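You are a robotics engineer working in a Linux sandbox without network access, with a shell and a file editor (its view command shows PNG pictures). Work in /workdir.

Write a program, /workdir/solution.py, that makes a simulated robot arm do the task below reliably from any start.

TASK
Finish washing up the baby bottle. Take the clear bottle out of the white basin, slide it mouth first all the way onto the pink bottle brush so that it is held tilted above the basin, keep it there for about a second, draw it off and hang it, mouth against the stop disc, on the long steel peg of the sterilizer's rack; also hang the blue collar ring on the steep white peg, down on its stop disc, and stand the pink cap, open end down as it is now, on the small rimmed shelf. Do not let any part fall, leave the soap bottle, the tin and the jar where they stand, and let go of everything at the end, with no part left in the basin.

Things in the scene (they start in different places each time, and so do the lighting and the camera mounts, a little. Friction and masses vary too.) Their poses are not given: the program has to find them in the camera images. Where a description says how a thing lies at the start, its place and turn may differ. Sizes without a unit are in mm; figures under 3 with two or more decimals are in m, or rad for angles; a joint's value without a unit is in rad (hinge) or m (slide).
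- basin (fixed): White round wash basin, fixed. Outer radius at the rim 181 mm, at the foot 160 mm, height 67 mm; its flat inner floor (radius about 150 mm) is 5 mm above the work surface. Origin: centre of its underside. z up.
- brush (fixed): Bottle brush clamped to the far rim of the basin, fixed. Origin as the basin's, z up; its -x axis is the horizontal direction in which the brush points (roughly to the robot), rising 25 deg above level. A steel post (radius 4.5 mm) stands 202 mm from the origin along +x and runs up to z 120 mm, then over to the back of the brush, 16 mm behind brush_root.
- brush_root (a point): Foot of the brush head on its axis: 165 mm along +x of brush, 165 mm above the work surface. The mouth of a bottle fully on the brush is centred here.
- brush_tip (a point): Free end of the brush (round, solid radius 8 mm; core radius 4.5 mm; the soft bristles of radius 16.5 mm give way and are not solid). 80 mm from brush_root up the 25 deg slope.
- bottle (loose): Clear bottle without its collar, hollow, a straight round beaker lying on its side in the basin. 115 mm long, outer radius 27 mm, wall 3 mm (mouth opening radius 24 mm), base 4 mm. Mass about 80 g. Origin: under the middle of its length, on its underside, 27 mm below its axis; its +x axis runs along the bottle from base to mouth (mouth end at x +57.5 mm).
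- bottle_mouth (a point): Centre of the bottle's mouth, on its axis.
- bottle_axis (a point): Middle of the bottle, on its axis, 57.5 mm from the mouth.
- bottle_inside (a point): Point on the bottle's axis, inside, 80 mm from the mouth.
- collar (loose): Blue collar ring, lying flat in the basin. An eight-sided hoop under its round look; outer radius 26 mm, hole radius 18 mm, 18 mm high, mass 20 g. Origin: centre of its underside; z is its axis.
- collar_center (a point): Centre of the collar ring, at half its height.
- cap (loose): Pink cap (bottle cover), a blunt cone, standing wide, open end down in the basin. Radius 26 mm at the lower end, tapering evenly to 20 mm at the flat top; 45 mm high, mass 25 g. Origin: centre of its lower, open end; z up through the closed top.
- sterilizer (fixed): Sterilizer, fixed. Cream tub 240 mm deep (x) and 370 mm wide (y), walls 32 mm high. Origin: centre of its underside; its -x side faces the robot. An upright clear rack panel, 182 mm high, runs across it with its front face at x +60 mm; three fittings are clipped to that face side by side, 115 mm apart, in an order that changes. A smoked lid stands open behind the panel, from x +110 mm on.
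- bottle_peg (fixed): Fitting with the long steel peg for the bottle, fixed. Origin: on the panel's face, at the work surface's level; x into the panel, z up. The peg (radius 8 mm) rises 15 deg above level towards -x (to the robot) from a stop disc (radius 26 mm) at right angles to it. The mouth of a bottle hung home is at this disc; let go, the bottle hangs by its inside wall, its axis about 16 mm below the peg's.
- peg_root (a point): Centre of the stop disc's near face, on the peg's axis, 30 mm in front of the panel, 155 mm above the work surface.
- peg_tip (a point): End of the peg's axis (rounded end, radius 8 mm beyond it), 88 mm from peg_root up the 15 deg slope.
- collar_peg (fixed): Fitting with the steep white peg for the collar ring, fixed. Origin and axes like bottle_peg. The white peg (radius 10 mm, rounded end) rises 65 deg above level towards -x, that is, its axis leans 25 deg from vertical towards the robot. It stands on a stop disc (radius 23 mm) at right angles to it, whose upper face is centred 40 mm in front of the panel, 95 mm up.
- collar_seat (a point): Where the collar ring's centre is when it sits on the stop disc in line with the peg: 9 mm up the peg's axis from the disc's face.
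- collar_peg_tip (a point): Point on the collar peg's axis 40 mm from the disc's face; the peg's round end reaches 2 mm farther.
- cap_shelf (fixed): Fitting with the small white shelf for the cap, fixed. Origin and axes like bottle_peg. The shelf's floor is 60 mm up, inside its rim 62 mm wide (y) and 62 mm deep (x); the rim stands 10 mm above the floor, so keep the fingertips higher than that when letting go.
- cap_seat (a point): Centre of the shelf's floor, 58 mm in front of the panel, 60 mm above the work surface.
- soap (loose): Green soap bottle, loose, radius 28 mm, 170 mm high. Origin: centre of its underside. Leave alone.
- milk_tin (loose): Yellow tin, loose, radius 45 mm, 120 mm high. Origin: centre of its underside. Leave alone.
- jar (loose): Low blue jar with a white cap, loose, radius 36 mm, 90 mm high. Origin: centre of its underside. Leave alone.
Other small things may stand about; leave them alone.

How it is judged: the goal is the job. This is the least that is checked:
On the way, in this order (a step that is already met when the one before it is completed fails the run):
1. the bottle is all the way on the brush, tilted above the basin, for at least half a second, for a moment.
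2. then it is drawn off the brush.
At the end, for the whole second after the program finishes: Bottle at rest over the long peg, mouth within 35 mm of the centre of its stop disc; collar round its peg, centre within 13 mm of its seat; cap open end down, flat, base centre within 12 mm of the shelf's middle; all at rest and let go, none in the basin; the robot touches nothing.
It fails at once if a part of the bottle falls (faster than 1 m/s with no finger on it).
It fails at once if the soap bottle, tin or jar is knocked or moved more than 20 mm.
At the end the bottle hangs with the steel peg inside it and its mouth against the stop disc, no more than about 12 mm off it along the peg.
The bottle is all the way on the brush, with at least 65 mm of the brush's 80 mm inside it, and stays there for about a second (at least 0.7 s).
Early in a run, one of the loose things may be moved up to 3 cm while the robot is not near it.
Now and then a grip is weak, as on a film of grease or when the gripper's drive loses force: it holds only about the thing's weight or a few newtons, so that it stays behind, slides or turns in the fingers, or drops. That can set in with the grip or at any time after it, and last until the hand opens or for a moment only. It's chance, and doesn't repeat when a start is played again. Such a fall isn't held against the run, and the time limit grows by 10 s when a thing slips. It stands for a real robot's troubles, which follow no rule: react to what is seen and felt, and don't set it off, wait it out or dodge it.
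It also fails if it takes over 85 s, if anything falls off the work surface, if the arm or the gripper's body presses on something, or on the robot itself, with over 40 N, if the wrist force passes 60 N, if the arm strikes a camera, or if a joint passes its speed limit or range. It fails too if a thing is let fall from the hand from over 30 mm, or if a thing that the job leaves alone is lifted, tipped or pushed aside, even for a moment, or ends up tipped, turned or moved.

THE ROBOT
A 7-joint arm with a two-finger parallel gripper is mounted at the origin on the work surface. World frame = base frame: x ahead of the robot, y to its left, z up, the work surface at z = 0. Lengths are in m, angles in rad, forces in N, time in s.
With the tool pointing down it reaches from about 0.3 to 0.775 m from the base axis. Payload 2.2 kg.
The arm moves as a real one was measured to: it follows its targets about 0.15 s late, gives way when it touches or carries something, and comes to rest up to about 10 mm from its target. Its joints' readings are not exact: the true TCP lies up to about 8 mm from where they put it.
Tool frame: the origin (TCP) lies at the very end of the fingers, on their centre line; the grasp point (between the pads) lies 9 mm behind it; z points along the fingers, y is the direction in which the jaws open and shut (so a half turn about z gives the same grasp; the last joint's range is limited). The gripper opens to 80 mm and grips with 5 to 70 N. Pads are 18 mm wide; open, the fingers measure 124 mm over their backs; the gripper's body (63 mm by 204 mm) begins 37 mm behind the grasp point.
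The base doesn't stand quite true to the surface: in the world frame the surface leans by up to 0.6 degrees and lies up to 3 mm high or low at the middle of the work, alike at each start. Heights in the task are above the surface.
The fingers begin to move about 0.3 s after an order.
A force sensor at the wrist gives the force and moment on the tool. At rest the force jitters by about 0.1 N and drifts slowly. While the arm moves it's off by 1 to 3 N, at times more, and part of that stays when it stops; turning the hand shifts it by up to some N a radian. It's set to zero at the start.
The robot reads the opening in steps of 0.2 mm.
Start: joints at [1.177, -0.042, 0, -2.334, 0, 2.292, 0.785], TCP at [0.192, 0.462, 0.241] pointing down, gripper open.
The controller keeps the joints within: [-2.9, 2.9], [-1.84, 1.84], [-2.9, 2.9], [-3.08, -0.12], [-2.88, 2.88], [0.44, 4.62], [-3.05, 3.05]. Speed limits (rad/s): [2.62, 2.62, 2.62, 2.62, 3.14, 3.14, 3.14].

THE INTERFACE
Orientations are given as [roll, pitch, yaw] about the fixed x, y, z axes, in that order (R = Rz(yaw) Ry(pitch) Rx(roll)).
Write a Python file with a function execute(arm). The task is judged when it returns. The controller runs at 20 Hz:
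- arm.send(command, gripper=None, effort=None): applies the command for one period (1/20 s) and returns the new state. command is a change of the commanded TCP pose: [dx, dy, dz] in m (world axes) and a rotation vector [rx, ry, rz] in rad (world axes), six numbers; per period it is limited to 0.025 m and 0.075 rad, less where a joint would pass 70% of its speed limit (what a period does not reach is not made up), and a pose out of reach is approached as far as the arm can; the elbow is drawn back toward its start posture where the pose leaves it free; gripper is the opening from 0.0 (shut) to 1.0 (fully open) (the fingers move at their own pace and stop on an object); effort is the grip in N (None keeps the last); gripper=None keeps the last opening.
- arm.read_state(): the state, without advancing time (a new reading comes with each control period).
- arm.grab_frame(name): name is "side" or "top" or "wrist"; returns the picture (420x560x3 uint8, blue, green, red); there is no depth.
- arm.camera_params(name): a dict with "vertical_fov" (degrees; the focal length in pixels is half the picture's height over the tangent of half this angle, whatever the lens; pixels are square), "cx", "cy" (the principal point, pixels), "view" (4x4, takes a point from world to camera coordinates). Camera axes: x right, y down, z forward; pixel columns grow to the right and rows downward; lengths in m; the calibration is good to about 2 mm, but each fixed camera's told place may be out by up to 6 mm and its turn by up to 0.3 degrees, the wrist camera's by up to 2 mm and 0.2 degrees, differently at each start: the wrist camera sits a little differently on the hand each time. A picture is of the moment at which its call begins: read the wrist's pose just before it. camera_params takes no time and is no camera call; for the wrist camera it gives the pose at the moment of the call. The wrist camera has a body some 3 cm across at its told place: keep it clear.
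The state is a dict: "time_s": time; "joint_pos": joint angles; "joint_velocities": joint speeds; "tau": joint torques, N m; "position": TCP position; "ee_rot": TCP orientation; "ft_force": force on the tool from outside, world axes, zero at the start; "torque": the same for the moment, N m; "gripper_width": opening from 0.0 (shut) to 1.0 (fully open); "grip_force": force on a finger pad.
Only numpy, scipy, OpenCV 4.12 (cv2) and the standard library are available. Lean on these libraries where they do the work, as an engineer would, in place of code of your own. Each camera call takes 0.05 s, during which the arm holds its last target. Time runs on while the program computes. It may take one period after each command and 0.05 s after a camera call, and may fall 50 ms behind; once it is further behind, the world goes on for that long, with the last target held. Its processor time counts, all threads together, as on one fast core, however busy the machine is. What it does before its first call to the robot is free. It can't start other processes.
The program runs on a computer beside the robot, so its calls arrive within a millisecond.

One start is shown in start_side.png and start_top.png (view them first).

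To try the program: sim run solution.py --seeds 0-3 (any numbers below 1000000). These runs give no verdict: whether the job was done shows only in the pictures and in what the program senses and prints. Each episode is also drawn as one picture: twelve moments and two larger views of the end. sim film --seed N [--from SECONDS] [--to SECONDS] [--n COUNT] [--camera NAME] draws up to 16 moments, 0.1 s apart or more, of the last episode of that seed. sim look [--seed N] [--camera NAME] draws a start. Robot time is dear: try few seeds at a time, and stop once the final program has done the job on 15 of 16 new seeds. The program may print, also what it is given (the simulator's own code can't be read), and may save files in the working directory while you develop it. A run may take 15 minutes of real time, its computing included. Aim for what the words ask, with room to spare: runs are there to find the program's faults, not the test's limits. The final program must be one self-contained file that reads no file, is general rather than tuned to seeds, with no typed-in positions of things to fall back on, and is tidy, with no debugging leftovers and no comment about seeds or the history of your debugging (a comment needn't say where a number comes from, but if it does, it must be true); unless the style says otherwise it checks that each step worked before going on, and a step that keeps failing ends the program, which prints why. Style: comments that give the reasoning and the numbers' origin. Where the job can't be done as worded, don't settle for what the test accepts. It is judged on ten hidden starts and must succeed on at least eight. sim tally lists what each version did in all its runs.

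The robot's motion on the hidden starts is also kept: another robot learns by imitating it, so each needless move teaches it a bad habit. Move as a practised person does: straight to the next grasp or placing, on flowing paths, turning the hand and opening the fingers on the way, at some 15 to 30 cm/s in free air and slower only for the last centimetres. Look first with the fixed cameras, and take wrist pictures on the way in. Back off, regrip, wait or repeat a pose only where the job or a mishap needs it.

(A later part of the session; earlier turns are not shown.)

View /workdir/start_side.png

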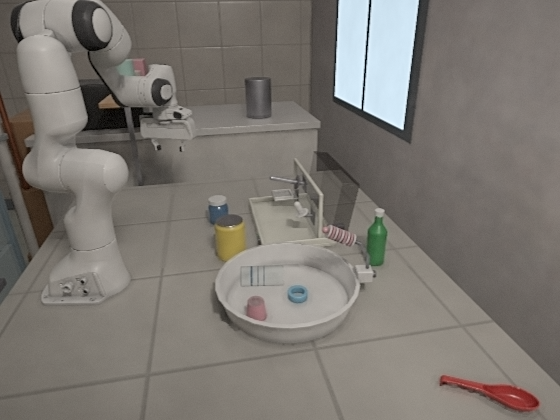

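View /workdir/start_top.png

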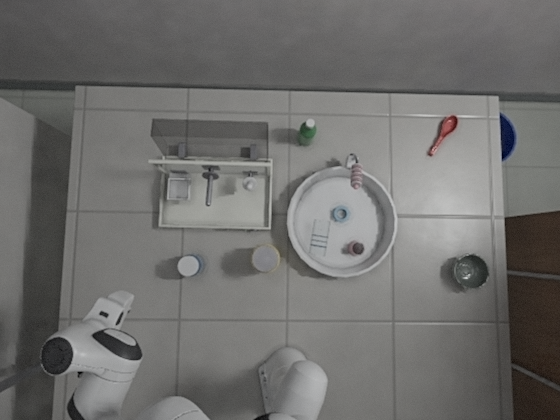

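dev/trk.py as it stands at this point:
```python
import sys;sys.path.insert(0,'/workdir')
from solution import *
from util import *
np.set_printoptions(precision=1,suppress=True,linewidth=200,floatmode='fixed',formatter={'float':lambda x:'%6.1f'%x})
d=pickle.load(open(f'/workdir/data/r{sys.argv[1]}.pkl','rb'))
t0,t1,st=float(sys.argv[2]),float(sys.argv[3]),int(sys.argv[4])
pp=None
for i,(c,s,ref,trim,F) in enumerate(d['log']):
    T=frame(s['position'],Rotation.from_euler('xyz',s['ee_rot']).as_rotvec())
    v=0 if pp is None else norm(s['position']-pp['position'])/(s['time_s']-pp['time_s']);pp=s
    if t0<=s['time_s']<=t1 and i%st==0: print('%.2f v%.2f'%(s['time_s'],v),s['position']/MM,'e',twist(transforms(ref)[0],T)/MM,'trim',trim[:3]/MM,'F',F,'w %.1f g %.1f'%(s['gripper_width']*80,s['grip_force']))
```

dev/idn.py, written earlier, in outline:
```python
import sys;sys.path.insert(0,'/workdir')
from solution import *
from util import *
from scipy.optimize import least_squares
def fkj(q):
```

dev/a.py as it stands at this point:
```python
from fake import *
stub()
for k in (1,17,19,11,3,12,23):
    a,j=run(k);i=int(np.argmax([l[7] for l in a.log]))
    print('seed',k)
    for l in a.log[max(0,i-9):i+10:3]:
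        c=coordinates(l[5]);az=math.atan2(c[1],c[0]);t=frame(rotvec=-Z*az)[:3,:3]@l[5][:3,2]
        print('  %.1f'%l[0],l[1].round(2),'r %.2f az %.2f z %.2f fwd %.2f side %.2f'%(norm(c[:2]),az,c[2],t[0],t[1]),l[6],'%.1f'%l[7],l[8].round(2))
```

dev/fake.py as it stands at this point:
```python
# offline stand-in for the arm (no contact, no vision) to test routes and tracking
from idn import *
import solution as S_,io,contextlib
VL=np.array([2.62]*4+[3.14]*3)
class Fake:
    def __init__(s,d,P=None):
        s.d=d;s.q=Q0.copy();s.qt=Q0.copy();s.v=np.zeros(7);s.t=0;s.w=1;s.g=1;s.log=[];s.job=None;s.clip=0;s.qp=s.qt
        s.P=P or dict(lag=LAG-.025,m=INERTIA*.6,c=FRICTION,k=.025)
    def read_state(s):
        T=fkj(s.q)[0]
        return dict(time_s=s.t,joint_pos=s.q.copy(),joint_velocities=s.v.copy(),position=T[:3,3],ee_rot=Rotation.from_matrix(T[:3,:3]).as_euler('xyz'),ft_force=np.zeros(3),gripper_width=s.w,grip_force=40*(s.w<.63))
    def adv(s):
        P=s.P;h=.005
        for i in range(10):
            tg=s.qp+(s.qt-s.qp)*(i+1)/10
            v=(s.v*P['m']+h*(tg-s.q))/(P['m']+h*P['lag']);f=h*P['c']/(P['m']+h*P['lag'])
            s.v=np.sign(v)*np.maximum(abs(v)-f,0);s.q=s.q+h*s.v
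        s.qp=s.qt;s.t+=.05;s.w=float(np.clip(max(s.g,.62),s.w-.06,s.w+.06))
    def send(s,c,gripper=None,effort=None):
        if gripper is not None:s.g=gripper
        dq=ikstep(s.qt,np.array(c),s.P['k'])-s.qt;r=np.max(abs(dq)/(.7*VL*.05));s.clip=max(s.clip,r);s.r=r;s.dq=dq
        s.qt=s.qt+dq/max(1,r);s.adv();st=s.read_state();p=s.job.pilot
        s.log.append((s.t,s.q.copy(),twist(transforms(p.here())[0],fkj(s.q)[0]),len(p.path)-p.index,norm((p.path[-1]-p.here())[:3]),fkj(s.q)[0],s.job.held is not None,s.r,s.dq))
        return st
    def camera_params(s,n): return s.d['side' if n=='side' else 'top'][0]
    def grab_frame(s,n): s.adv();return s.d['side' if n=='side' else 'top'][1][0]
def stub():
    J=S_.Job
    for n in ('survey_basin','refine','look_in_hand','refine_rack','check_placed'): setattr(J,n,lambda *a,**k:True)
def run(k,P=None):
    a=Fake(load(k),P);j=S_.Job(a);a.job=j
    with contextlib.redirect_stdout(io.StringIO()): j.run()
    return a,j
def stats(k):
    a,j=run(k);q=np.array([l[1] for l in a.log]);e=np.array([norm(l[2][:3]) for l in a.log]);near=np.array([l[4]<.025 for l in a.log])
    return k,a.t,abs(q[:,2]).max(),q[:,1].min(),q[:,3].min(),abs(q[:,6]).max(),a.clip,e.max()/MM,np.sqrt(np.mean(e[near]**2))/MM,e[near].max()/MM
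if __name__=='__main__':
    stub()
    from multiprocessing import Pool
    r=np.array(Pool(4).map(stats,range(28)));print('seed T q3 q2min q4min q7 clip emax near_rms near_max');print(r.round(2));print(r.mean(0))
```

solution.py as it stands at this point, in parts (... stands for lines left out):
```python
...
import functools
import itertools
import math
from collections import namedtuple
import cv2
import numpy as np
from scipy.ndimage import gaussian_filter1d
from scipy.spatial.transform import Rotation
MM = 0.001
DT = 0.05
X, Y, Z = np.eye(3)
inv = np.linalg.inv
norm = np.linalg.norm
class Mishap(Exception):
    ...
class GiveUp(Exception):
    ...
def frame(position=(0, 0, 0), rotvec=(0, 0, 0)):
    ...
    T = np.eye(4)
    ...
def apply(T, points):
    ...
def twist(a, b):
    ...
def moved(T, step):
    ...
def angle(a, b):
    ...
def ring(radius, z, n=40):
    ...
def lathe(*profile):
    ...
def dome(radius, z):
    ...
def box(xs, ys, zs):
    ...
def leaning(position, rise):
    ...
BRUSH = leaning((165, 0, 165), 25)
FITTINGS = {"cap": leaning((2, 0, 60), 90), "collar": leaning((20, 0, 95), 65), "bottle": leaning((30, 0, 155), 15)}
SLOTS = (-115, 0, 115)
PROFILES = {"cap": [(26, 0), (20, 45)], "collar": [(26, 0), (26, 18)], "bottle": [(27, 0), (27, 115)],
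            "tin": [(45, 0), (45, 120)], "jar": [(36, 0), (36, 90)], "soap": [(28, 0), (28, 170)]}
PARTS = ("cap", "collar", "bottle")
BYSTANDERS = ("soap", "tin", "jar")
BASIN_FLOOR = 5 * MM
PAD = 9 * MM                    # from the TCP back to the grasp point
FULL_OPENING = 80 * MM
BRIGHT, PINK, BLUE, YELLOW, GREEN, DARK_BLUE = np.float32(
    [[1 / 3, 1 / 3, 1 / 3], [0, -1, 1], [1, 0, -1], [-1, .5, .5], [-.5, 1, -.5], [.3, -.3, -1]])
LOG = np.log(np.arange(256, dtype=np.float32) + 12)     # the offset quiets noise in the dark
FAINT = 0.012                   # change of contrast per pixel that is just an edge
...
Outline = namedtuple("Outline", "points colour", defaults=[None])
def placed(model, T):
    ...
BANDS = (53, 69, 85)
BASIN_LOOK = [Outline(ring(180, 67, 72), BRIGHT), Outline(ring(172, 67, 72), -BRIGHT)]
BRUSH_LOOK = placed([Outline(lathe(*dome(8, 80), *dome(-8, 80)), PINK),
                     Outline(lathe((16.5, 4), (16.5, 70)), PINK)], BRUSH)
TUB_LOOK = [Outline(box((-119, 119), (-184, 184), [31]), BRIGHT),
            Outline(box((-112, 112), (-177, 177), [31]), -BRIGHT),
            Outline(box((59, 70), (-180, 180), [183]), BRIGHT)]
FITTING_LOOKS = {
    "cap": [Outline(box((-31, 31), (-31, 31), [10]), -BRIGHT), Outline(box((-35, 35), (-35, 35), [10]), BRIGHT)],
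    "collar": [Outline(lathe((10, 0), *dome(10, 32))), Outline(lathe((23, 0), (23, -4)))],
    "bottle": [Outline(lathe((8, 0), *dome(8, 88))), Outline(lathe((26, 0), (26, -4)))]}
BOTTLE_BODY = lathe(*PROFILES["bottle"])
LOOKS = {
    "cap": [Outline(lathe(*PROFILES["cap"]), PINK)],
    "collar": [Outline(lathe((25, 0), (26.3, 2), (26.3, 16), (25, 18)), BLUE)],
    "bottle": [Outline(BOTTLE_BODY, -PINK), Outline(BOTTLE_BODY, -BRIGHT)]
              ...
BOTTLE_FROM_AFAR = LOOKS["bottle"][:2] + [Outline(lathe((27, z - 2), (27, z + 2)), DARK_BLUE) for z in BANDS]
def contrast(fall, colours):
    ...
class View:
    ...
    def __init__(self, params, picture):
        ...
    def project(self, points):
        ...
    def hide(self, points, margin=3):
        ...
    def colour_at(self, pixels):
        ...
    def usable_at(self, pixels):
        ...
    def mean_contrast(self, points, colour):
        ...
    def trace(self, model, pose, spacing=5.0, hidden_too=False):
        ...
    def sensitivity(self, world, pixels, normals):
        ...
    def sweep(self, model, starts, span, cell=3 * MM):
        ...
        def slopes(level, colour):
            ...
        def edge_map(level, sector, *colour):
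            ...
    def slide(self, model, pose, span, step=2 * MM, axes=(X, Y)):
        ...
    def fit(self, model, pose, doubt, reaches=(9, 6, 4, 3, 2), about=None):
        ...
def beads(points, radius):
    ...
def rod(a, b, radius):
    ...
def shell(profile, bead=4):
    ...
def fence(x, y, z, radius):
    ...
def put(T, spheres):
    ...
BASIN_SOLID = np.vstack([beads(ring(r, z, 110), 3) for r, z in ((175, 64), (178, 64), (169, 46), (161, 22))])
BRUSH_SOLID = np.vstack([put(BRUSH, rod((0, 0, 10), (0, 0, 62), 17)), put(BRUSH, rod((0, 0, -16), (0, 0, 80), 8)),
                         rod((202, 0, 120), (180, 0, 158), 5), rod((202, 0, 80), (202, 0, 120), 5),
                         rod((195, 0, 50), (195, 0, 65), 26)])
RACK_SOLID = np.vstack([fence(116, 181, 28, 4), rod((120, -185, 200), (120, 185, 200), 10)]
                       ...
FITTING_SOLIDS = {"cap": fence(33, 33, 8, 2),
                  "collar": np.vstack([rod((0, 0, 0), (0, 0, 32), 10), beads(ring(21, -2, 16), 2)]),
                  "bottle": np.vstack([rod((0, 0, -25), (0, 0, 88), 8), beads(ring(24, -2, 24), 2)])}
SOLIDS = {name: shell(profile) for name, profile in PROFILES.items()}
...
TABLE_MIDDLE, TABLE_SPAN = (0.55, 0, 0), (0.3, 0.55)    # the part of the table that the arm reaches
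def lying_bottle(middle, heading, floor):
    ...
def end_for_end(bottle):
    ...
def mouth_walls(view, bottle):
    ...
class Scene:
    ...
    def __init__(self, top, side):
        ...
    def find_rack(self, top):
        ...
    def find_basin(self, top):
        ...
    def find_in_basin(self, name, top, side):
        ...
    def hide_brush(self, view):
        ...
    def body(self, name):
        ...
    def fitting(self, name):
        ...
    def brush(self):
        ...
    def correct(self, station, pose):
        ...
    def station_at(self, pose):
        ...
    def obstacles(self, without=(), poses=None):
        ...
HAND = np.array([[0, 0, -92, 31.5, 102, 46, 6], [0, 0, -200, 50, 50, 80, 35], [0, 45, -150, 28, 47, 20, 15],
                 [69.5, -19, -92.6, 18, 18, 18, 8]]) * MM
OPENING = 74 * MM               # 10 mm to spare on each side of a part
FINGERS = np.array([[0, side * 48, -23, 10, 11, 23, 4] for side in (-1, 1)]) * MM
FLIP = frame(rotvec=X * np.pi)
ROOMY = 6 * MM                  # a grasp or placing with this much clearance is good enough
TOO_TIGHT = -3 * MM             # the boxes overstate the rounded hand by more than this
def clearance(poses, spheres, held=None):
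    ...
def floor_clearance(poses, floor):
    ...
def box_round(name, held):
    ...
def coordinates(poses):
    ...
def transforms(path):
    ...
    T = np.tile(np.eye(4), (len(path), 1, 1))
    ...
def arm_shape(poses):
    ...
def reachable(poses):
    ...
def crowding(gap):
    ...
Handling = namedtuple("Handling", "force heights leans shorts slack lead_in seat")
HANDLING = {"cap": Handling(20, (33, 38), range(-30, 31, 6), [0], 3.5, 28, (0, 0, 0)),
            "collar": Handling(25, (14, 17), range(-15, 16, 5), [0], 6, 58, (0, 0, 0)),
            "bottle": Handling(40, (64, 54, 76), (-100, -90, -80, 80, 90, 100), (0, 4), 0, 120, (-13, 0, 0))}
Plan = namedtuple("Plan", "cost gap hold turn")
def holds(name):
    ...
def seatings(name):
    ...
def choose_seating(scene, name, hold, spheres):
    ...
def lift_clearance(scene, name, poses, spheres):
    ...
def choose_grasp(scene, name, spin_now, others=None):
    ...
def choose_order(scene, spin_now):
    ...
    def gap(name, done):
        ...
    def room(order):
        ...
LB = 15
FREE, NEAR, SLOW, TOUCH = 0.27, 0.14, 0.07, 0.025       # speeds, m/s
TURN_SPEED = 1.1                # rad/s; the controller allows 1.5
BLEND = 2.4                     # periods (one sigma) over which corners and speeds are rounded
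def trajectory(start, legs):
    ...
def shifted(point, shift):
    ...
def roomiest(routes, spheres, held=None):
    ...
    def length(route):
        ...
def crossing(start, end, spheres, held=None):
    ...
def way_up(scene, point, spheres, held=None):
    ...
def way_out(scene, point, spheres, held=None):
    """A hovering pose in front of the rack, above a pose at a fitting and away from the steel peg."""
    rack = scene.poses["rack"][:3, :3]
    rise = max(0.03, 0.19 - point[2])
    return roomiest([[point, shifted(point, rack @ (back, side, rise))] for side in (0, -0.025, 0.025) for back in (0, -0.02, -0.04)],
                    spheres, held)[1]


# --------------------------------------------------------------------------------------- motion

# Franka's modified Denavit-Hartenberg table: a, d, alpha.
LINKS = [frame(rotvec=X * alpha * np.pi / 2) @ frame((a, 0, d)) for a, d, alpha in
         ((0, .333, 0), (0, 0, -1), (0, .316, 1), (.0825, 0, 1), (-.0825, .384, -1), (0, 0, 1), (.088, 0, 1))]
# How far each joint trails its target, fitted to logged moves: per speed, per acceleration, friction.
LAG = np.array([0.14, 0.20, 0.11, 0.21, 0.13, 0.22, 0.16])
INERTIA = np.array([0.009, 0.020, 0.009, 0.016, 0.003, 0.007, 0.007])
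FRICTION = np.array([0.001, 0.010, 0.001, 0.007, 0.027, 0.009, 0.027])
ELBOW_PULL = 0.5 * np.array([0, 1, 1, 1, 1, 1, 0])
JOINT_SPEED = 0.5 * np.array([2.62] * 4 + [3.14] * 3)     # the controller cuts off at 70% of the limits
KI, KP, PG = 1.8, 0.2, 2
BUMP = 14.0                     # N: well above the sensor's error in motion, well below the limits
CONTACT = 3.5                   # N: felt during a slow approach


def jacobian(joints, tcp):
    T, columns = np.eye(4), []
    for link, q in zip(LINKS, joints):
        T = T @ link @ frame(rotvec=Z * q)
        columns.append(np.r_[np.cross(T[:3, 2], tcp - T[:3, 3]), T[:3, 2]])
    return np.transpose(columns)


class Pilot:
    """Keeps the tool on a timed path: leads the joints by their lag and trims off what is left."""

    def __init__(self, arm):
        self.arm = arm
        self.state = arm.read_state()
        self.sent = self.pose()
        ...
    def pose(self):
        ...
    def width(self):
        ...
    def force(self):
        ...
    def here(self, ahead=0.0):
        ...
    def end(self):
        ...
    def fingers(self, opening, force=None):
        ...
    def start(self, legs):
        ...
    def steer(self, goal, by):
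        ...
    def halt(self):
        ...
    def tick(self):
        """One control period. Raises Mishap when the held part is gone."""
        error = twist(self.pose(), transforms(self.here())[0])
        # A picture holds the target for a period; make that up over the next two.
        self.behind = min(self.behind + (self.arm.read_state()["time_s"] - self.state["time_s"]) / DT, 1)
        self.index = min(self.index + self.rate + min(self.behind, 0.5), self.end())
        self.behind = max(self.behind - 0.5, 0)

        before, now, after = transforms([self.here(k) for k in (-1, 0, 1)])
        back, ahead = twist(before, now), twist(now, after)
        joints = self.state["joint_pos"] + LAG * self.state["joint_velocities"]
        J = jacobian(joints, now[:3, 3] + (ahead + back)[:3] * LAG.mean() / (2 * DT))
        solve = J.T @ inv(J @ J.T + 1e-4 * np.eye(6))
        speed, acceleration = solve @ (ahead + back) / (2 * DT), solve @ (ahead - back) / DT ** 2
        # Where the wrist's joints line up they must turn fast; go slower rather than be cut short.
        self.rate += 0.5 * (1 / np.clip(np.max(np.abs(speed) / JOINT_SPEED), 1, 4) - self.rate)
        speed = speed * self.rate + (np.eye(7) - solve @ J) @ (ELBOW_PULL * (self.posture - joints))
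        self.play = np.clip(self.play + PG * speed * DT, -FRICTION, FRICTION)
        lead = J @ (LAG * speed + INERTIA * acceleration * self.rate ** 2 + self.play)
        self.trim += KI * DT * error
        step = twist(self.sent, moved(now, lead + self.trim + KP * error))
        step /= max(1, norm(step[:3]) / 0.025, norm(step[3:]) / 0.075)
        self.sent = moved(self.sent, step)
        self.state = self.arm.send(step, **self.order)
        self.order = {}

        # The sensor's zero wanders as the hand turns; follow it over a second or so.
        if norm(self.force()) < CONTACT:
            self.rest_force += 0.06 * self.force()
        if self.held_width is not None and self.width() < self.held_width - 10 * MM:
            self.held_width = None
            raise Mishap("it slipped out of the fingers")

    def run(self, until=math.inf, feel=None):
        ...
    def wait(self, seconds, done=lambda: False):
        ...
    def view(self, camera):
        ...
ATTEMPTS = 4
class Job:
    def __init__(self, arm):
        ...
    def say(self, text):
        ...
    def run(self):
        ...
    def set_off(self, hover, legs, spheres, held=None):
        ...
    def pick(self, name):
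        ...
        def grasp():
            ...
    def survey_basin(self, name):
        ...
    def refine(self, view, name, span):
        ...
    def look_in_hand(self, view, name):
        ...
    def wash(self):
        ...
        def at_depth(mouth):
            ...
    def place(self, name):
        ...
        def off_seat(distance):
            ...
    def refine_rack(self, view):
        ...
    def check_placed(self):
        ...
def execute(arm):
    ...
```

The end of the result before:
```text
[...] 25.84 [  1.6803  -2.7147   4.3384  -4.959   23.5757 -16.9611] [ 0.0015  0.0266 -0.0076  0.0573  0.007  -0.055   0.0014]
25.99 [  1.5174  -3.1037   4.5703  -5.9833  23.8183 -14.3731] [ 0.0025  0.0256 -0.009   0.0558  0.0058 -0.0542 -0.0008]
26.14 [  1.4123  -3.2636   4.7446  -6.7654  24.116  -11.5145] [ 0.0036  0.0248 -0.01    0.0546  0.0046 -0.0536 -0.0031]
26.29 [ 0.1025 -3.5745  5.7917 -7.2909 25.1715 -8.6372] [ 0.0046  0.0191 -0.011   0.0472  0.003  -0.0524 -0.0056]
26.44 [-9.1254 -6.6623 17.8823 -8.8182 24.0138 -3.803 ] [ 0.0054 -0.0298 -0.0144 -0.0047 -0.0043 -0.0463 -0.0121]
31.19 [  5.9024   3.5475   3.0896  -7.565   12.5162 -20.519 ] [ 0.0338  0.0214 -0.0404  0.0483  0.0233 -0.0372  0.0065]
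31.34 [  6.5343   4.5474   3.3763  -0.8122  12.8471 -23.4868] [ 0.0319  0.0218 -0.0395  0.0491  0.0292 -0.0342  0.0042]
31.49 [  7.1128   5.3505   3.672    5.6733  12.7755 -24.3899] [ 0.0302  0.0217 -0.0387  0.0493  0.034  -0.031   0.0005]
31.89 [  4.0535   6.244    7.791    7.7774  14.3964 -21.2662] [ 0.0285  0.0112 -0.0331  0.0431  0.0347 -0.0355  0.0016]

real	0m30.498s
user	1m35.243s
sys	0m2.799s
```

```bash
cd /workdir; python3 dev/trk.py 1 8.2 10.5 2;python3 dev/trk.py 1 16.9 18.9 2; cat > dev/a.py <<'E'
from idn import *
d=pickle.load(open(f'/workdir/data/r1.pkl','rb'));L=[l for l in d['log'] if l[1]['time_s']<23.3]
q=np.array([l[1]['joint_pos'] for l in L]);qd=np.array([l[1]['joint_velocities'] for l in L]);t=np.array([l[1]['time_s'] for l in L]);tau=np.array([l[1]['tau'] for l in L])
qt=[Q0]
for l in L: qt.append(ikstep(qt[-1],l[0],.033))
qt=np.array(qt[1:]);dt=np.r_[.05,np.diff(t)].round(2)
print(np.unique(dt,return_counts=True))
def sim(p,j):
    lag,m,c,v0,delay,off,drift=p;x=q[0,j];v=0;out=[];h=.005
    tt=np.arange(t[0]-.05,t[-1]+1e-6,h)
    tg=np.interp(tt-delay,np.c_[t-.05,t-1e-6].ravel(),np.c_[np.r_[qt[0,j],qt[:-1,j]],qt[:,j]].ravel())+off+drift*tt
    for g in tg.tolist():
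        f=c/(abs(v)+v0);v=(v*m+h*(g-x))/(m+h*(lag+f));x+=h*v;out.append(x)
    return np.interp(t,tt,out)-q[:,j]
for j in range(7):
    r=least_squares(sim,[.12,.005,.01,.005,.01,0,0],args=(j,),bounds=([0,1e-4,0,1e-4,-.03,-1,-1],[1,1,1,1,.2,1,1]),x_scale=[.1,.01,.01,.01,.02,.01,.001],diff_step=1e-3)
    print(j,r.x,np.std(r.fun))
E
python3 dev/a.py
```

```text
8.29 v0.14 [ 498.4  216.1  192.2] e [  -2.0    7.5    4.6    8.7    2.2    2.1] trim [  -0.1   -0.2   -0.7] F [  -0.2    0.7   -0.1] w 42.5 g 19.8
8.39 v0.12 [ 500.2  227.7  188.9] e [  -3.3    5.8    2.5    5.0    7.1    2.7] trim [   0.3   -1.5   -1.5] F [  -0.1   -0.6   -0.1] w 42.5 g 19.8
8.54 v0.12 [ 500.7  243.1  178.6] e [  -6.9    4.0   -0.5   -0.8   16.6    6.3] trim [   1.1   -2.7   -1.6] F [   0.4    0.6   -0.6] w 42.5 g 19.8
8.64 v0.13 [ 501.0  248.7  168.2] e [  -8.2    3.5   -1.7   -1.3   19.1    1.1] trim [   2.4   -3.4   -1.5] F [  -0.2    0.9    0.5] w 42.5 g 19.8
8.74 v0.15 [ 502.5  250.2  153.7] e [  -7.9    1.4   -5.2   -0.9   18.4   -4.3] trim [   3.9   -3.9   -1.0] F [  -0.5    0.1   -0.6] w 42.5 g 19.8
8.84 v0.13 [ 506.2  251.1  140.2] e [  -5.1   -0.6   -7.1    0.9   13.8   -6.0] trim [   5.2   -4.1    0.0] F [   0.2   -0.6   -0.7] w 42.5 g 19.8
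8.94 v0.11 [ 510.0  253.6  129.7] e [  -1.9   -0.9   -6.4    2.3    8.3   -4.9] trim [   6.0   -3.9    1.3] F [  -0.2   -0.9   -0.9] w 42.5 g 19.8
9.09 v0.08 [ 512.0  257.8  118.1] e [   0.4    0.6   -5.3    2.7    3.3   -4.8] trim [   6.2   -3.8    2.4] F [   0.3   -0.3   -0.4] w 42.5 g 19.8
9.19 v0.04 [ 511.9  258.7  113.2] e [   1.1   -0.0    0.2    1.9    1.5   -6.8] trim [   6.1   -3.9    3.0] F [   0.0    0.4    0.2] w 42.5 g 19.8
9.29 v0.05 [ 511.4  257.1  108.4] e [   1.1   -2.1    1.8   -0.8    2.8  -11.5] trim [   5.9   -3.8    2.8] F [   0.1    0.3    0.3] w 42.5 g 19.8
9.39 v0.05 [ 511.4  255.2  103.7] e [   1.3   -4.2    1.7   -2.1    3.3  -15.2] trim [   5.7   -3.3    2.5] F [  -0.3   -0.5    0.0] w 42.5 g 19.8
9.49 v0.03 [ 512.0  254.4  100.2] e [   1.9   -4.9    1.6   -1.9    2.4  -16.4] trim [   5.4   -2.5    2.2] F [  -0.1   -0.3    0.2] w 42.5 g 19.8
9.59 v0.03 [ 512.2  254.5   97.4] e [   2.1   -4.8    1.4   -2.0    2.8  -16.0] trim [   5.1   -1.6    1.9] F [   0.1    0.1    0.2] w 42.5 g 19.8
9.69 v0.02 [ 512.4  254.9   95.0] e [   2.3   -4.4    1.5   -1.2    2.2  -15.3] trim [   4.7   -0.8    1.7] F [  -0.0   -0.3    0.4] w 42.5 g 20.0
9.79 v0.01 [ 513.4  255.8   94.8] e [   0.3    0.4   -0.0    2.1   -2.0  -14.8] trim [   4.5   -0.4    1.5] F [  -0.2   -0.5    4.2] w 42.5 g 20.1
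9.89 v0.01 [ 514.1  255.9   95.2] e [   1.0    0.6    0.4    3.2   -3.9  -15.0] trim [   4.4   -0.5    1.5] F [  -0.8    0.0    2.8] w 42.5 g 19.9
9.99 v0.02 [ 515.4  254.6   95.6] e [   2.3   -0.8    0.8    2.3   -5.4  -14.7] trim [   4.2   -0.5    1.4] F [  -0.2    0.1    0.2] w 42.5 g 19.8
10.09 v0.00 [ 515.4  254.5   95.6] e [   2.3   -0.9    0.8   -0.1   -6.4   -8.8] trim [   3.8   -0.4    1.3] F [  -0.3    1.5    0.5] w 44.6 g 0.0
10.19 v0.01 [ 515.8  253.7   95.6] e [   2.7   -1.6    0.7   -3.8   -7.9   -1.1] trim [   3.3   -0.2    1.2] F [   0.5   -0.5    0.2] w 53.3 g 0.0
10.29 v0.00 [ 516.0  253.4   95.6] e [   3.0   -2.0    0.5   -6.1   -8.9    3.9] trim [   2.8    0.1    1.0] F [   0.2   -0.4   -0.2] w 63.0 g 0.0
10.39 v0.00 [ 516.0  253.5   95.6] e [   3.6   -1.6   -0.8   -6.5   -9.0    5.3] trim [   2.3    0.5    1.0] F [   0.3   -0.3   -0.2] w 71.9 g 0.0
10.49 v0.06 [ 516.7  254.6   98.9] e [   6.1    0.3   -1.9   -2.5  -13.2    4.8] trim [   1.6    0.7    1.2] F [  -0.1   -0.5   -0.9] w 73.7 g 0.0
17.04 v0.16 [ 497.1  125.2  184.7] e [  -4.8    2.8    0.9    3.3    3.7   -5.4] trim [  -2.0   -1.3   -0.9] F [  -0.2   -0.2    1.1] w 50.7 g 24.8
17.14 v0.13 [ 502.7  137.4  181.7] e [  -6.9    0.9    3.8    0.8   10.2   -0.1] trim [  -0.9   -1.5   -1.2] F [  -0.8    0.6    0.0] w 50.7 g 24.8
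17.24 v0.16 [ 508.9  147.0  171.9] e [  -7.3    6.1    2.4    5.5   12.1    2.3] trim [   0.3   -1.9   -1.9] F [  -0.2    0.9   -0.1] w 50.7 g 24.8
17.34 v0.16 [ 515.9  151.5  158.1] e [  -6.1    8.8   -2.4    8.2   13.4    7.6] trim [   1.6   -3.1   -2.1] F [  -0.0    0.2   -0.4] w 50.7 g 24.8
17.49 v0.11 [ 526.4  146.4  143.3] e [  -1.7    2.4   -5.8    3.4   12.4    4.9] trim [   2.3   -4.4   -1.2] F [   0.1   -0.2   -0.8] w 50.7 g 24.8
17.59 v0.06 [ 530.8  142.8  138.8] e [  -0.5   -2.1   -3.6   -0.4    9.6    0.9] trim [   2.6   -4.6   -0.3] F [   0.3    0.2   -0.0] w 50.7 g 24.8
17.69 v0.05 [ 533.0  142.8  134.2] e [  -1.4   -2.9   -1.8   -1.7    8.2   -1.4] trim [   2.7   -4.2    0.3] F [  -0.4   -0.7    0.1] w 50.7 g 24.8
17.79 v0.07 [ 534.8  145.3  128.6] e [  -2.5   -1.3   -1.1   -1.4    8.1   -1.2] trim [   3.0   -3.7    0.6] F [  -0.4    0.7    0.2] w 50.7 g 24.8
17.89 v0.07 [ 538.0  146.3  122.5] e [  -2.2   -1.1   -0.9   -1.4    7.1   -2.1] trim [   3.4   -3.5    0.8] F [  -0.1    0.5    0.2] w 50.7 g 24.8
17.99 v0.07 [ 542.6  144.8  117.0] e [  -0.3   -3.2   -0.8   -1.7    4.4   -5.6] trim [   3.8   -3.3    0.9] F [   0.2    0.3   -0.3] w 50.7 g 24.8
18.09 v0.06 [ 547.1  143.0  113.1] e [   2.0   -5.4   -0.3   -1.0    1.2  -10.9] trim [   3.7   -2.6    1.1] F [   0.1   -0.1   -0.4] w 50.7 g 24.8
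18.19 v0.03 [ 549.2  143.5  110.5] e [   2.6   -5.3    0.4   -1.5    0.7  -10.7] trim [   3.3   -1.6    1.1] F [   0.4   -0.7   -0.0] w 50.7 g 24.8
18.29 v0.02 [ 549.4  145.5  109.3] e [   1.5   -3.6    1.6   -1.7    0.5   -6.7] trim [   2.9   -0.7    1.0] F [  -0.8   -0.8    3.0] w 50.7 g 24.6
18.39 v0.00 [ 549.3  146.3  109.2] e [  -0.1    0.8   -0.1   -2.3    0.3   -4.0] trim [   2.9   -0.7    1.0] F [  -1.6   -1.1    4.2] w 50.7 g 24.6
18.49 v0.01 [ 549.7  145.6  109.3] e [   0.3    0.1    0.0   -3.8   -0.2   -2.2] trim [   2.9   -0.9    1.0] F [  -2.7    0.3    3.9] w 50.7 g 24.6
18.59 v0.01 [ 550.0  144.9  109.4] e [   0.6   -0.6    0.1   -4.9   -0.7   -1.2] trim [   2.8   -0.8    1.0] F [  -2.7    0.2    3.8] w 50.7 g 24.6
18.69 v0.01 [ 550.3  144.1  109.4] e [   1.0   -1.4    0.1   -5.8   -0.8   -1.0] trim [   2.7   -0.7    1.0] F [   0.2   -0.1    0.3] w 57.0 g 0.0
18.79 v0.01 [ 550.7  143.5  109.5] e [   1.3   -2.0    0.1   -6.5   -1.1   -0.8] trim [   2.5   -0.4    0.9] F [  -0.2   -0.3   -0.0] w 66.5 g 0.0
18.89 v0.00 [ 550.8  143.5  109.5] e [   1.7   -1.9   -0.4   -6.4   -1.2   -0.5] trim [   2.2   -0.1    0.9] F [  -0.2   -0.2   -0.1] w 73.0 g 0.0
(array([0.05, 0.1 ]), array([426,  14]))
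0 [ 0.0843  0.0063  0.0173  0.0002  0.0456 -0.0107  0.0006] 0.008149566346798313
1 [ 0.1237  0.0131  0.0235  0.0082  0.0464  0.0065 -0.0002] 0.0056257043152620955
2 [ 0.1371  0.0149  0.013   0.0001 -0.03    0.0021  0.    ] 0.014113553798136615
3 [ 0.0762  0.0001  0.0219  0.0117  0.1197 -0.0032  0.0003] 0.005764090549664247
4 [ 0.0968  0.0012  0.0228  0.0004  0.075  -0.004   0.0001] 0.004371890752516403
5 [ 0.0753  0.0019  0.0317  0.0043  0.083  -0.0004 -0.0002] 0.009246831832130924
6 [ 0.0836  0.0007  0.02    0.0021  0.0989 -0.0015  0.0003] 0.009499156552310825
```

```bash
cd /workdir; cat > dev/a.py <<'E'
from idn import *
d=pickle.load(open(f'/workdir/data/r1.pkl','rb'));L=[l for l in d['log'] if l[1]['time_s']<23.3]
q=np.array([l[1]['joint_pos'] for l in L]);qd=np.array([l[1]['joint_velocities'] for l in L]);t=np.array([l[1]['time_s'] for l in L]);tau=np.array([l[1]['tau'] for l in L])
qt=[Q0]
for l in L: qt.append(ikstep(qt[-1],l[0],.033))
qt=np.array(qt[1:]);qdd=np.gradient(qd,t,axis=0)
# gravity regressor
def G(q):
    T=np.eye(4);F=[]
    for l,a in zip(LINKS,q): T=T@l@frame(rotvec=Z*a);F.append(T)
    Y_=np.zeros((7,28))
    for j in range(7):
        ax=np.cross(Z,F[j][:3,2])
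        for k in range(j,7):
            Y_[j,4*k]=ax@(F[k][:3,3]-F[j][:3,3]);Y_[j,4*k+1:4*k+4]=ax@F[k][:3,:3]
    return Y_
Gs=np.array([G(x) for x in q]);Js=np.array([fkj(x)[1] for x in q])
prev=np.vstack([qt[:1],qt[:-1]]);prev2=np.vstack([prev[:1],prev[:-1]])
hold=np.r_[False,np.diff(t)>.07];prev2[hold]=prev[hold]
n=len(t)
for j in range(7):
    A=np.c_[qt[:,j]-q[:,j],prev[:,j]-q[:,j],prev2[:,j]-q[:,j],qd[:,j],Gs[:,j],np.ones(n)]
    x=np.linalg.lstsq(A,tau[:,j],rcond=1e-6)[0];r=np.std(A@x-tau[:,j])
    A2=np.c_[np.tanh(qd[:,j]/.01),qd[:,j],qdd,Gs[:,j],np.ones(n)];x2=np.linalg.lstsq(A2,tau[:,j],rcond=1e-6)[0]
    print(j,x[:4],'%.3f'%r,'|',x2[:9].round(2),'%.3f'%np.std(A2@x2-tau[:,j]))
# cartesian regression: task error explained by joint terms + cartesian terms
rows=[];b=[]
for i in range(n):
    J=Js[i]*np.r_[1,1,1,.25,.25,.25][:,None]
    rows.append(np.hstack([J*qd[i],J*qdd[i],J*np.tanh(qd[i]/.01)]));b.append(J@(qt[i]-q[i]))
A=np.vstack(rows);b=np.hstack(b);x=np.linalg.lstsq(A,b,rcond=None)[0];print(x.reshape(3,7),np.std((A@x-b).reshape(-1,6),0))
for j in (1,3,5):
    A=np.c_[qd,qdd,np.tanh(qd/.01),np.ones(n)];x=np.linalg.lstsq(A,(qt-q)[:,j],rcond=None)[0];print(j,x[:21].reshape(3,7).round(3),np.std(A@x-(qt-q)[:,j]))
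E
python3 dev/a.py
```

```text
0 [ 13.3297  81.1544 -49.0917  -5.1172] 0.823 | [ 1.06  0.27  1.57  0.15  1.2  -0.04 -0.11 -0.01 -0.05] 0.420
1 [ 25.6296  66.9687  12.3262 -13.9517] 0.784 | [ 1.45  0.66 -0.09  2.41 -0.1  -0.99  0.   -0.23  0.07] 0.522
2 [ 71.969  -28.5429 -32.6857  -1.1252] 0.806 | [ 0.83  0.61  1.2   0.01  1.32  0.01 -0.07  0.02  0.03] 0.292
3 [ 10.8019  49.8172 -52.6981  -1.8013] 0.870 | [ 0.67 -0.02  0.08 -0.98 -0.04  1.29  0.05  0.21 -0.02] 0.256
4 [ 0.415  32.6388  2.3502 -3.4532] 0.185 | [ 0.84  0.37 -0.08 -0.05 -0.1   0.    0.13  0.06 -0.01] 0.339
5 [-13.246   25.5311   6.2967  -0.0018] 0.277 | [ 0.7   0.51 -0.03 -0.19 -0.02  0.19 -0.03  0.15 -0.01] 0.258
6 [-1.8573  9.9581  3.5214 -1.0384] 0.147 | [ 0.37  0.03 -0.03  0.01 -0.01 -0.    0.    0.    0.06] 0.110
[[0.1264 0.1763 0.135  0.1696 0.1638 0.166  0.1771]
 [0.0096 0.0107 0.0107 0.0104 0.0104 0.0164 0.0117]
 [0.0016 0.0039 0.0011 0.0071 0.0121 0.0199 0.0133]] [0.0049 0.0026 0.0046 0.0024 0.0032 0.0018]
1 [[ 0.013  0.14   0.017  0.017 -0.011 -0.001 -0.007]
 [ 0.     0.025  0.    -0.003 -0.    -0.005  0.001]
 [ 0.002  0.017 -0.001  0.007 -0.002  0.006 -0.003]] 0.008163947139941572
3 [[-0.006  0.06   0.008  0.103 -0.011 -0.037  0.001]
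 [ 0.001  0.007  0.003  0.013 -0.002 -0.002 -0.001]
 [ 0.001  0.01  -0.     0.007 -0.001 -0.001 -0.001]] 0.006171800447051146
5 [[ 0.052  0.02  -0.02  -0.041  0.027  0.129  0.009]
 [ 0.001  0.012 -0.003 -0.01   0.001  0.004  0.002]
 [-0.001  0.005 -0.002 -0.003 -0.002  0.022 -0.   ]] 0.011547228451860486
```

```bash
cd /workdir; sed -i '/^n=len(t)/q' dev/a.py; cp dev/a.py dev/pre.py; cat >> dev/a.py <<'E'
for back in (0,.1124,.2192):
 for a in (0,.25,.5,.75,1,1.25,1.5):
  tg=qt*(1-a)+prev*a if a<=1 else prev*(2-a)+prev2*(a-1)
  rows=[]
  for i in range(n):
    T,J=fkj(q[i]);J=J.copy();J[:3]+=np.cross(J[3:].T,-back*T[:3,2]).T
    e=tg[i]-q[i];A=J[:3].T@J[:3];B=J[3:].T@J[3:]
    rows.append(np.c_[np.diag(e),-np.diag(qd[i]),A@e,B@e,-A@qd[i],-B@qd[i],Gs[i],np.eye(7)])
  A=np.vstack(rows);x=np.linalg.lstsq(A,tau.ravel(),rcond=1e-7)[0]
  print(back,a,x[:18].round(1),np.std((A@x).reshape(n,7)-tau,0).round(2))
E
python3 dev/a.py
```

```text
0 0 [ 42.1  48.2  32.7   8.6  30.8  18.7   8.9   7.    8.    4.3   0.5   4.2   2.2   1.4 239.1  -7.8  21.1  -1.9] [0.58 0.65 0.53 0.53 0.32 0.32 0.27]
0 0.25 [ 44.2  50.8  34.5   9.5  33.1  20.8   9.5   7.    8.1   4.4   0.9   4.4   2.5   1.4 277.3  -7.7  22.6  -1.7] [0.55 0.57 0.51 0.5  0.29 0.29 0.26]
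0 0.5 [ 46.   53.4  35.9  10.6  35.2  22.9  10.1   6.8   8.2   4.3   1.5   4.5   2.7   1.4 321.2  -7.3  24.   -1.5] [0.52 0.49 0.51 0.48 0.26 0.27 0.24]
0 0.75 [ 47.5  56.3  36.5  12.4  36.7  24.9  10.7   6.5   8.2   4.1   2.2   4.4   2.9   1.3 367.4  -6.4  24.7  -1.2] [0.5  0.4  0.51 0.48 0.23 0.24 0.23]
0 1 [ 48.7  59.9  35.8  15.   37.3  26.1  11.2   6.1   8.3   3.6   3.    4.1   3.    1.2 407.   -4.8  23.8  -0.8] [0.5  0.34 0.54 0.5  0.21 0.22 0.2 ]
0 1.25 [ 49.6  64.9  35.7  17.1  38.2  27.4  11.7   5.6   8.5   3.2   3.6   3.8   2.9   1.1 445.9  -3.9  21.9  -0.5] [0.52 0.32 0.57 0.54 0.2  0.23 0.19]
0 1.5 [ 50.   71.2  34.5  19.8  38.1  27.8  12.    5.    8.8   2.7   4.2   3.4   2.7   1.  467.4  -2.4  18.1  -0.2] [0.57 0.39 0.61 0.61 0.21 0.24 0.18]
0.1124 0 [ 36.8  36.6  34.3  11.4  28.9  17.2   7.1   6.2   7.    4.5   1.1   3.8   1.7   1.4 318.    0.2  28.   -0.6] [0.53 0.64 0.44 0.48 0.3  0.3  0.21]
0.1124 0.25 [ 38.   36.5  36.9  12.8  30.9  18.9   7.6   6.1   6.9   4.7   1.6   4.    1.9   1.4 376.6   2.   30.5  -0.2] [0.48 0.56 0.39 0.42 0.26 0.27 0.19]
0.1124 0.5 [ 38.6  35.4  39.3  14.5  32.6  20.6   8.2   5.9   6.7   4.9   2.3   4.    2.1   1.4 449.9   4.3  33.4   0.3] [0.41 0.47 0.34 0.35 0.22 0.22 0.16]
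0.1124 0.75 [ 38.4  33.3  41.2  16.8  33.6  22.2   8.9   5.5   6.4   4.8   3.2   3.9   2.2   1.4 537.7   7.1  36.2   0.7] [0.33 0.35 0.28 0.26 0.17 0.17 0.13]
0.1124 1 [ 37.5  31.   41.7  19.9  33.9  23.6   9.5   5.    6.1   4.4   4.4   3.6   2.2   1.3 631.9  10.3  37.8   1.3] [0.27 0.24 0.24 0.16 0.13 0.1  0.09]
0.1124 1.25 [ 36.   28.7  43.1  22.4  34.3  25.2  10.2   4.4   5.9   4.1   5.3   3.3   2.2   1.3 742.   12.7  38.4   1.6] [0.21 0.11 0.2  0.08 0.1  0.05 0.06]
0.1124 1.5 [ 33.7  27.1  43.3  25.3  33.9  26.3  10.6   3.6   5.9   3.5   6.3   2.8   2.1   1.2 849.1  14.9  36.7   1.8] [0.23 0.16 0.22 0.15 0.12 0.07 0.06]
0.2192 0 [ 33.9  36.2  28.1  18.6  26.7  13.7   6.8   4.8   7.4   2.6   2.2   3.4   0.9   1.3 290.9   1.6  26.3  -0.3] [0.59 0.67 0.53 0.6  0.27 0.42 0.2 ]
0.2192 0.25 [ 34.8  37.1  29.6  21.1  28.4  14.4   7.3   4.6   7.5   2.6   2.7   3.5   1.    1.4 334.    3.4  27.6   0. ] [0.56 0.6  0.51 0.58 0.24 0.42 0.18]
0.2192 0.5 [ 35.3  37.5  30.8  24.   29.8  14.9   8.    4.4   7.6   2.5   3.4   3.5   1.    1.4 384.8   5.7  28.8   0.4] [0.52 0.53 0.49 0.56 0.2  0.41 0.16]
0.2192 0.75 [ 35.   37.6  31.3  27.4  30.7  15.2   8.8   3.9   7.6   2.2   4.1   3.4   0.9   1.4 441.6   8.3  29.7   0.9] [0.5  0.46 0.49 0.54 0.16 0.41 0.13]
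0.2192 1 [ 34.2  37.8  30.9  31.   30.8  15.2   9.5   3.3   7.6   1.8   4.9   3.1   0.7   1.4 498.7  11.1  29.7   1.3] [0.49 0.4  0.49 0.53 0.15 0.41 0.09]
0.2192 1.25 [ 33.1  39.7  30.7  33.8  31.2  15.1  10.5   2.7   7.9   1.3   5.3   2.9   0.5   1.4 551.6  12.8  28.    1.5] [0.5  0.38 0.51 0.55 0.14 0.42 0.07]
0.2192 1.5 [ 31.8  42.8  29.7  36.1  31.   14.9  11.    2.    8.2   0.7   5.6   2.5   0.3   1.3 592.1  14.1  24.7   1.6] [0.54 0.43 0.54 0.61 0.17 0.43 0.07]
```

```bash
cd /workdir; cp dev/pre.py dev/a.py; cat >> dev/a.py <<'E'
def JJ(q):
    T=np.eye(4);F=[]
    for l,a in zip(LINKS,q): T=T@l@frame(rotvec=Z*a);F.append(T)
    z=np.array([f[:3,2] for f in F]);o=np.array([f[:3,3] for f in F])
    def at(p,k): 
        J=np.cross(z,p-o).T;J[:,k:]=0;return J
    return at(o[6]+.107*z[6],7),z.T,at(o[3],3),at(o[4],4)
qdd=np.gradient(qd,t,axis=0)
for v0 in(.002,.01,.03):
  rows=[]
  for i in range(n):
    Jf,Jr,Je,Jw=JJ(q[i])
    rows.append(np.c_[np.diag(np.tanh(qd[i]/v0)),np.diag(qd[i]),np.diag(qdd[i]),Jf.T@Jf@qdd[i],Je.T@Je@qdd[i],Jw.T@Jw@qdd[i],Gs[i],np.eye(7)])
  A=np.vstack(rows);x=np.linalg.lstsq(A,tau.ravel(),rcond=1e-7)[0];print(v0,x[:21].reshape(3,7).round(2),x[21:24],np.std((A@x).reshape(n,7)-tau,0).round(2))
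res=(tau.ravel()-A[:,7:]@x[7:]).reshape(n,7)
for j in range(7):
    print(j,[ (round(float(np.mean((res[:,j]*np.sign(qd[:,j]))[m])),2),int(m.sum())) for lo,hi in((0,.003),(.003,.01),(.01,.03),(.03,.1),(.1,.3),(.3,2)) if (m:=(abs(qd[:,j])>lo)&(abs(qd[:,j])<hi)).any()])
E
python3 dev/a.py
```

```text
0.002 [[ 0.85  1.18  0.62  0.5   0.58  0.53  0.32]
 [ 0.93  1.36  1.25  0.62  1.23  0.9   0.07]
 [ 0.36  1.75  0.1  -0.01  0.13  0.06  0.05]] [ 3.072  -7.1339  2.925 ] [0.47 0.58 0.36 0.29 0.43 0.32 0.15]
0.01 [[ 1.07  1.5   0.88  0.66  0.88  0.77  0.38]
 [ 0.2   0.47  0.01  0.05  0.23  0.26  0.01]
 [ 0.33  1.47  0.08 -0.    0.11  0.06  0.05]] [ 3.0368 -4.515   2.9313] [0.42 0.51 0.3  0.26 0.36 0.27 0.12]
0.03 [[ 1.23  1.61  1.07  0.72  0.98  0.86  0.41]
 [-0.35  0.18 -0.92 -0.18 -0.05 -0.01 -0.02]
 [ 0.29  1.3   0.06  0.01  0.11  0.07  0.05]] [ 3.1154 -2.5441  2.7732] [0.45 0.55 0.3  0.29 0.37 0.26 0.12]
0 [(0.15, 63), (0.63, 30), (1.01, 39), (1.04, 69), (1.19, 145), (1.27, 94)]
1 [(0.02, 67), (0.87, 27), (1.42, 26), (1.6, 61), (1.48, 155), (1.68, 104)]
2 [(0.04, 57), (0.28, 38), (0.74, 45), (0.92, 96), (1.1, 187), (1.01, 17)]
3 [(0.01, 84), (0.44, 40), (0.66, 37), (0.65, 100), (0.69, 131), (0.77, 48)]
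4 [(0.06, 137), (0.2, 40), (0.92, 18), (0.9, 79), (0.95, 123), (1.0, 43)]
5 [(0.08, 79), (0.14, 33), (0.51, 13), (0.8, 58), (0.86, 125), (0.87, 132)]
6 [(-0.0, 81), (0.17, 16), (0.38, 19), (0.39, 81), (0.39, 42), (0.41, 201)]
```

```bash
cd /workdir; python3 - <<'E'
s=open('solution.py').read()
a=s.index('# How far each joint trails');b=s.index('ELBOW_PULL =')
s=s[:a]+'''# Fitted to logged moves and torques: the arm is pulled to its target by springs and dampers, both
# at the joints and at the flange (shift, turn), against dry friction and its inertia.
STIFFNESS = (40, 30, 50, 25, 35, 25, 10), (750, 15)
DAMPING = (4, 6, 5, 5, 3, 2, 1), (37, 2)
INERTIA = (0.5, 1.2, 0.3, 0.1, 0.1, 0.05, 0.05), (4.5, 0)
FRICTION = np.array([1.15, 1.55, 1.0, 0.68, 0.92, 0.84, 0.39])
DELAY = 0.06
FLANGE = 0.112                  # behind the TCP
'''+s[b:]
a=s.index('def jacobian');b=s.index('class Pilot')
s=s[:a]+'''def jacobians(joints):
    """Jacobians of the TCP and of the flange."""
    links = np.array(list(itertools.accumulate((link @ frame(rotvec=Z * q) for link, q in zip(LINKS, joints)), np.matmul)))
    axes, origins = links[:, :3, 2], links[:, :3, 3]
    flange = origins[-1] + 0.107 * axes[-1]
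    return [np.vstack([np.cross(axes, point - origins).T, axes.T]) for point in (flange + FLANGE * axes[-1], flange)]


def in_joint_space(coefficients, J):
    at_joints, at_flange = coefficients
    return np.diag(at_joints) + J.T @ (np.repeat(at_flange, 3)[:, None] * J)


'''+s[b:]
s=s.replace('''+ LAG * self.state["joint_velocities"]
        J = jacobian(joints, now[:3, 3] + (ahead + back)[:3] * LAG.mean() / (2 * DT))''','''+ 0.15 * self.state["joint_velocities"]
        J, at_flange = jacobians(joints)''')
s=s.replace('''-FRICTION, FRICTION)
        lead = J @ (LAG * speed + INERTIA * acceleration * self.rate ** 2 + self.play)
        self.trim += KI * DT * error
''','''-1, 1)
        torque = (in_joint_space(DAMPING, at_flange) @ speed + FRICTION * self.play
                  + in_joint_space(INERTIA, at_flange) @ acceleration * self.rate ** 2)
        lead = J @ (np.linalg.solve(in_joint_space(STIFFNESS, at_flange), torque + DELAY * in_joint_space(DAMPING, at_flange) @ acceleration * self.rate ** 2 * AC) + DELAY * speed)
        self.trim += KI * DT * error / (1 + (norm(ahead[:3]) / DT / VG) ** 2)
''').replace('KI, KP, PG = 1.8, 0.2, 2','KI, KP, PG, VG, AC = 1.8, 0.3, 100, 0.1, 1').replace('0.5 * np.array([0, 1, 1','0.65 * np.array([0, 1, 1')
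open('solution.py','w').write(s)
s=open('dev/fake.py').read()
a=s.index('        s.P=P or');b=s.index('    def read_state')
s=s[:a]+"        s.P=dict(k=.033);s.hist=[Q0.copy()]*3;s.bias=np.array([0,0,-1.5])\n"+s[b:]
a=s.index('        P=s.P;h');b=s.index('s.t+=.05')
s=s[:a]+'''        h=.01;s.hist=s.hist[1:]+[s.qt]
        Jf=jacobians(s.q)[1];K=in_joint_space(STIFFNESS,Jf);D=in_joint_space(DAMPING,Jf)
        T=np.eye(4);F=[]
        for l,a in zip(LINKS[:5],s.q): T=T@l@frame(rotvec=Z*a);F.append(T)
        Jw=np.zeros((3,7));Jw[:,:4]=np.array([np.cross(f[:3,2],F[4][:3,3]-f[:3,3]) for f in F[:4]]).T
        M=3*Jf[:3].T@Jf[:3]+2.7*Jw.T@Jw+np.diag([.3,1.,.1,.05,.11,.06,.05])
        for i in range(5):
            u=2-1.25-.8+(i+1)*.2+.0
            tg=np.array([np.interp(u+.2,(0,1,2),c) for c in np.transpose(s.hist)])
            b=M@s.v+h*(K@(tg-s.q)+Jf[:3].T@s.bias);v=s.v
            for _ in range(3): v=np.linalg.solve(M+h*D+h*np.diag(FRICTION/(abs(v)+.002)),b)
            s.v=v;s.q=s.q+h*v
        '''+s[b:]
s=s.replace('a=Fake(load(k),P);','a=Fake(load(k));')
open('dev/fake.py','w').write(s)
E
cat > dev/a.py <<'E'
from fake import *
d=pickle.load(open(f'/workdir/data/r1.pkl','rb'));L=[l for l in d['log'] if l[1]['time_s']<23.3]
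a=Fake(None);a.t=L[0][1]['time_s']-.05;E=[]
class J: 
    class pilot: here=lambda:np.zeros(6);path=np.zeros((2,6));index=0
    held=None
a.job=J
for l in L:
    while l[1]['time_s']-a.t>.07:a.adv()
    s=a.send(l[0]);E.append((s['position']-l[1]['position'])/MM)
E=np.array(E);print(E.mean(0),E.std(0));print(E[::12].round(1).T)
E
python3 dev/a.py
```

```text
[ 1.0308 -1.2633 -0.3433] [2.108  5.0768 2.8687]
[[  0.3   7.1   5.1   1.6  -1.7   2.2  -0.4   0.5   2.1  -2.7   0.9   0.4   2.    1.2   2.    0.8   2.6  -2.2   0.1  -0.2   1.3   0.4   1.    0.3  -2.8  -0.4  -0.6   3.8   3.    2.8  -0.5   2.9
   -1.8   5.4   1.5   1.9   1.5]
 [  0.7  -5.3  -7.6  -9.3 -10.1  -3.   -0.9  -1.6  -1.4   0.8   4.4   5.8   6.3   2.5   0.9   0.2   1.7  -6.4 -10.4 -10.5  -0.5  -1.1  -1.4  -1.2   0.    8.    8.9   1.2   0.1  -0.6  -0.5 -11.7
  -11.1   1.1  -0.5  -0.5  -0.4]
 [  0.5  -0.8  -1.2  -1.   -1.1  -5.3  -3.   -1.    1.7   5.2   1.4   1.5   1.9  -3.3  -1.2  -3.4   2.6   2.5  -0.4  -1.8  -5.4  -3.4  -1.6  -1.9   7.6   3.2   2.6  -3.1  -0.4  -2.3   5.6   2.8
   -0.5  -3.6  -3.2  -1.2  -1.5]]
```

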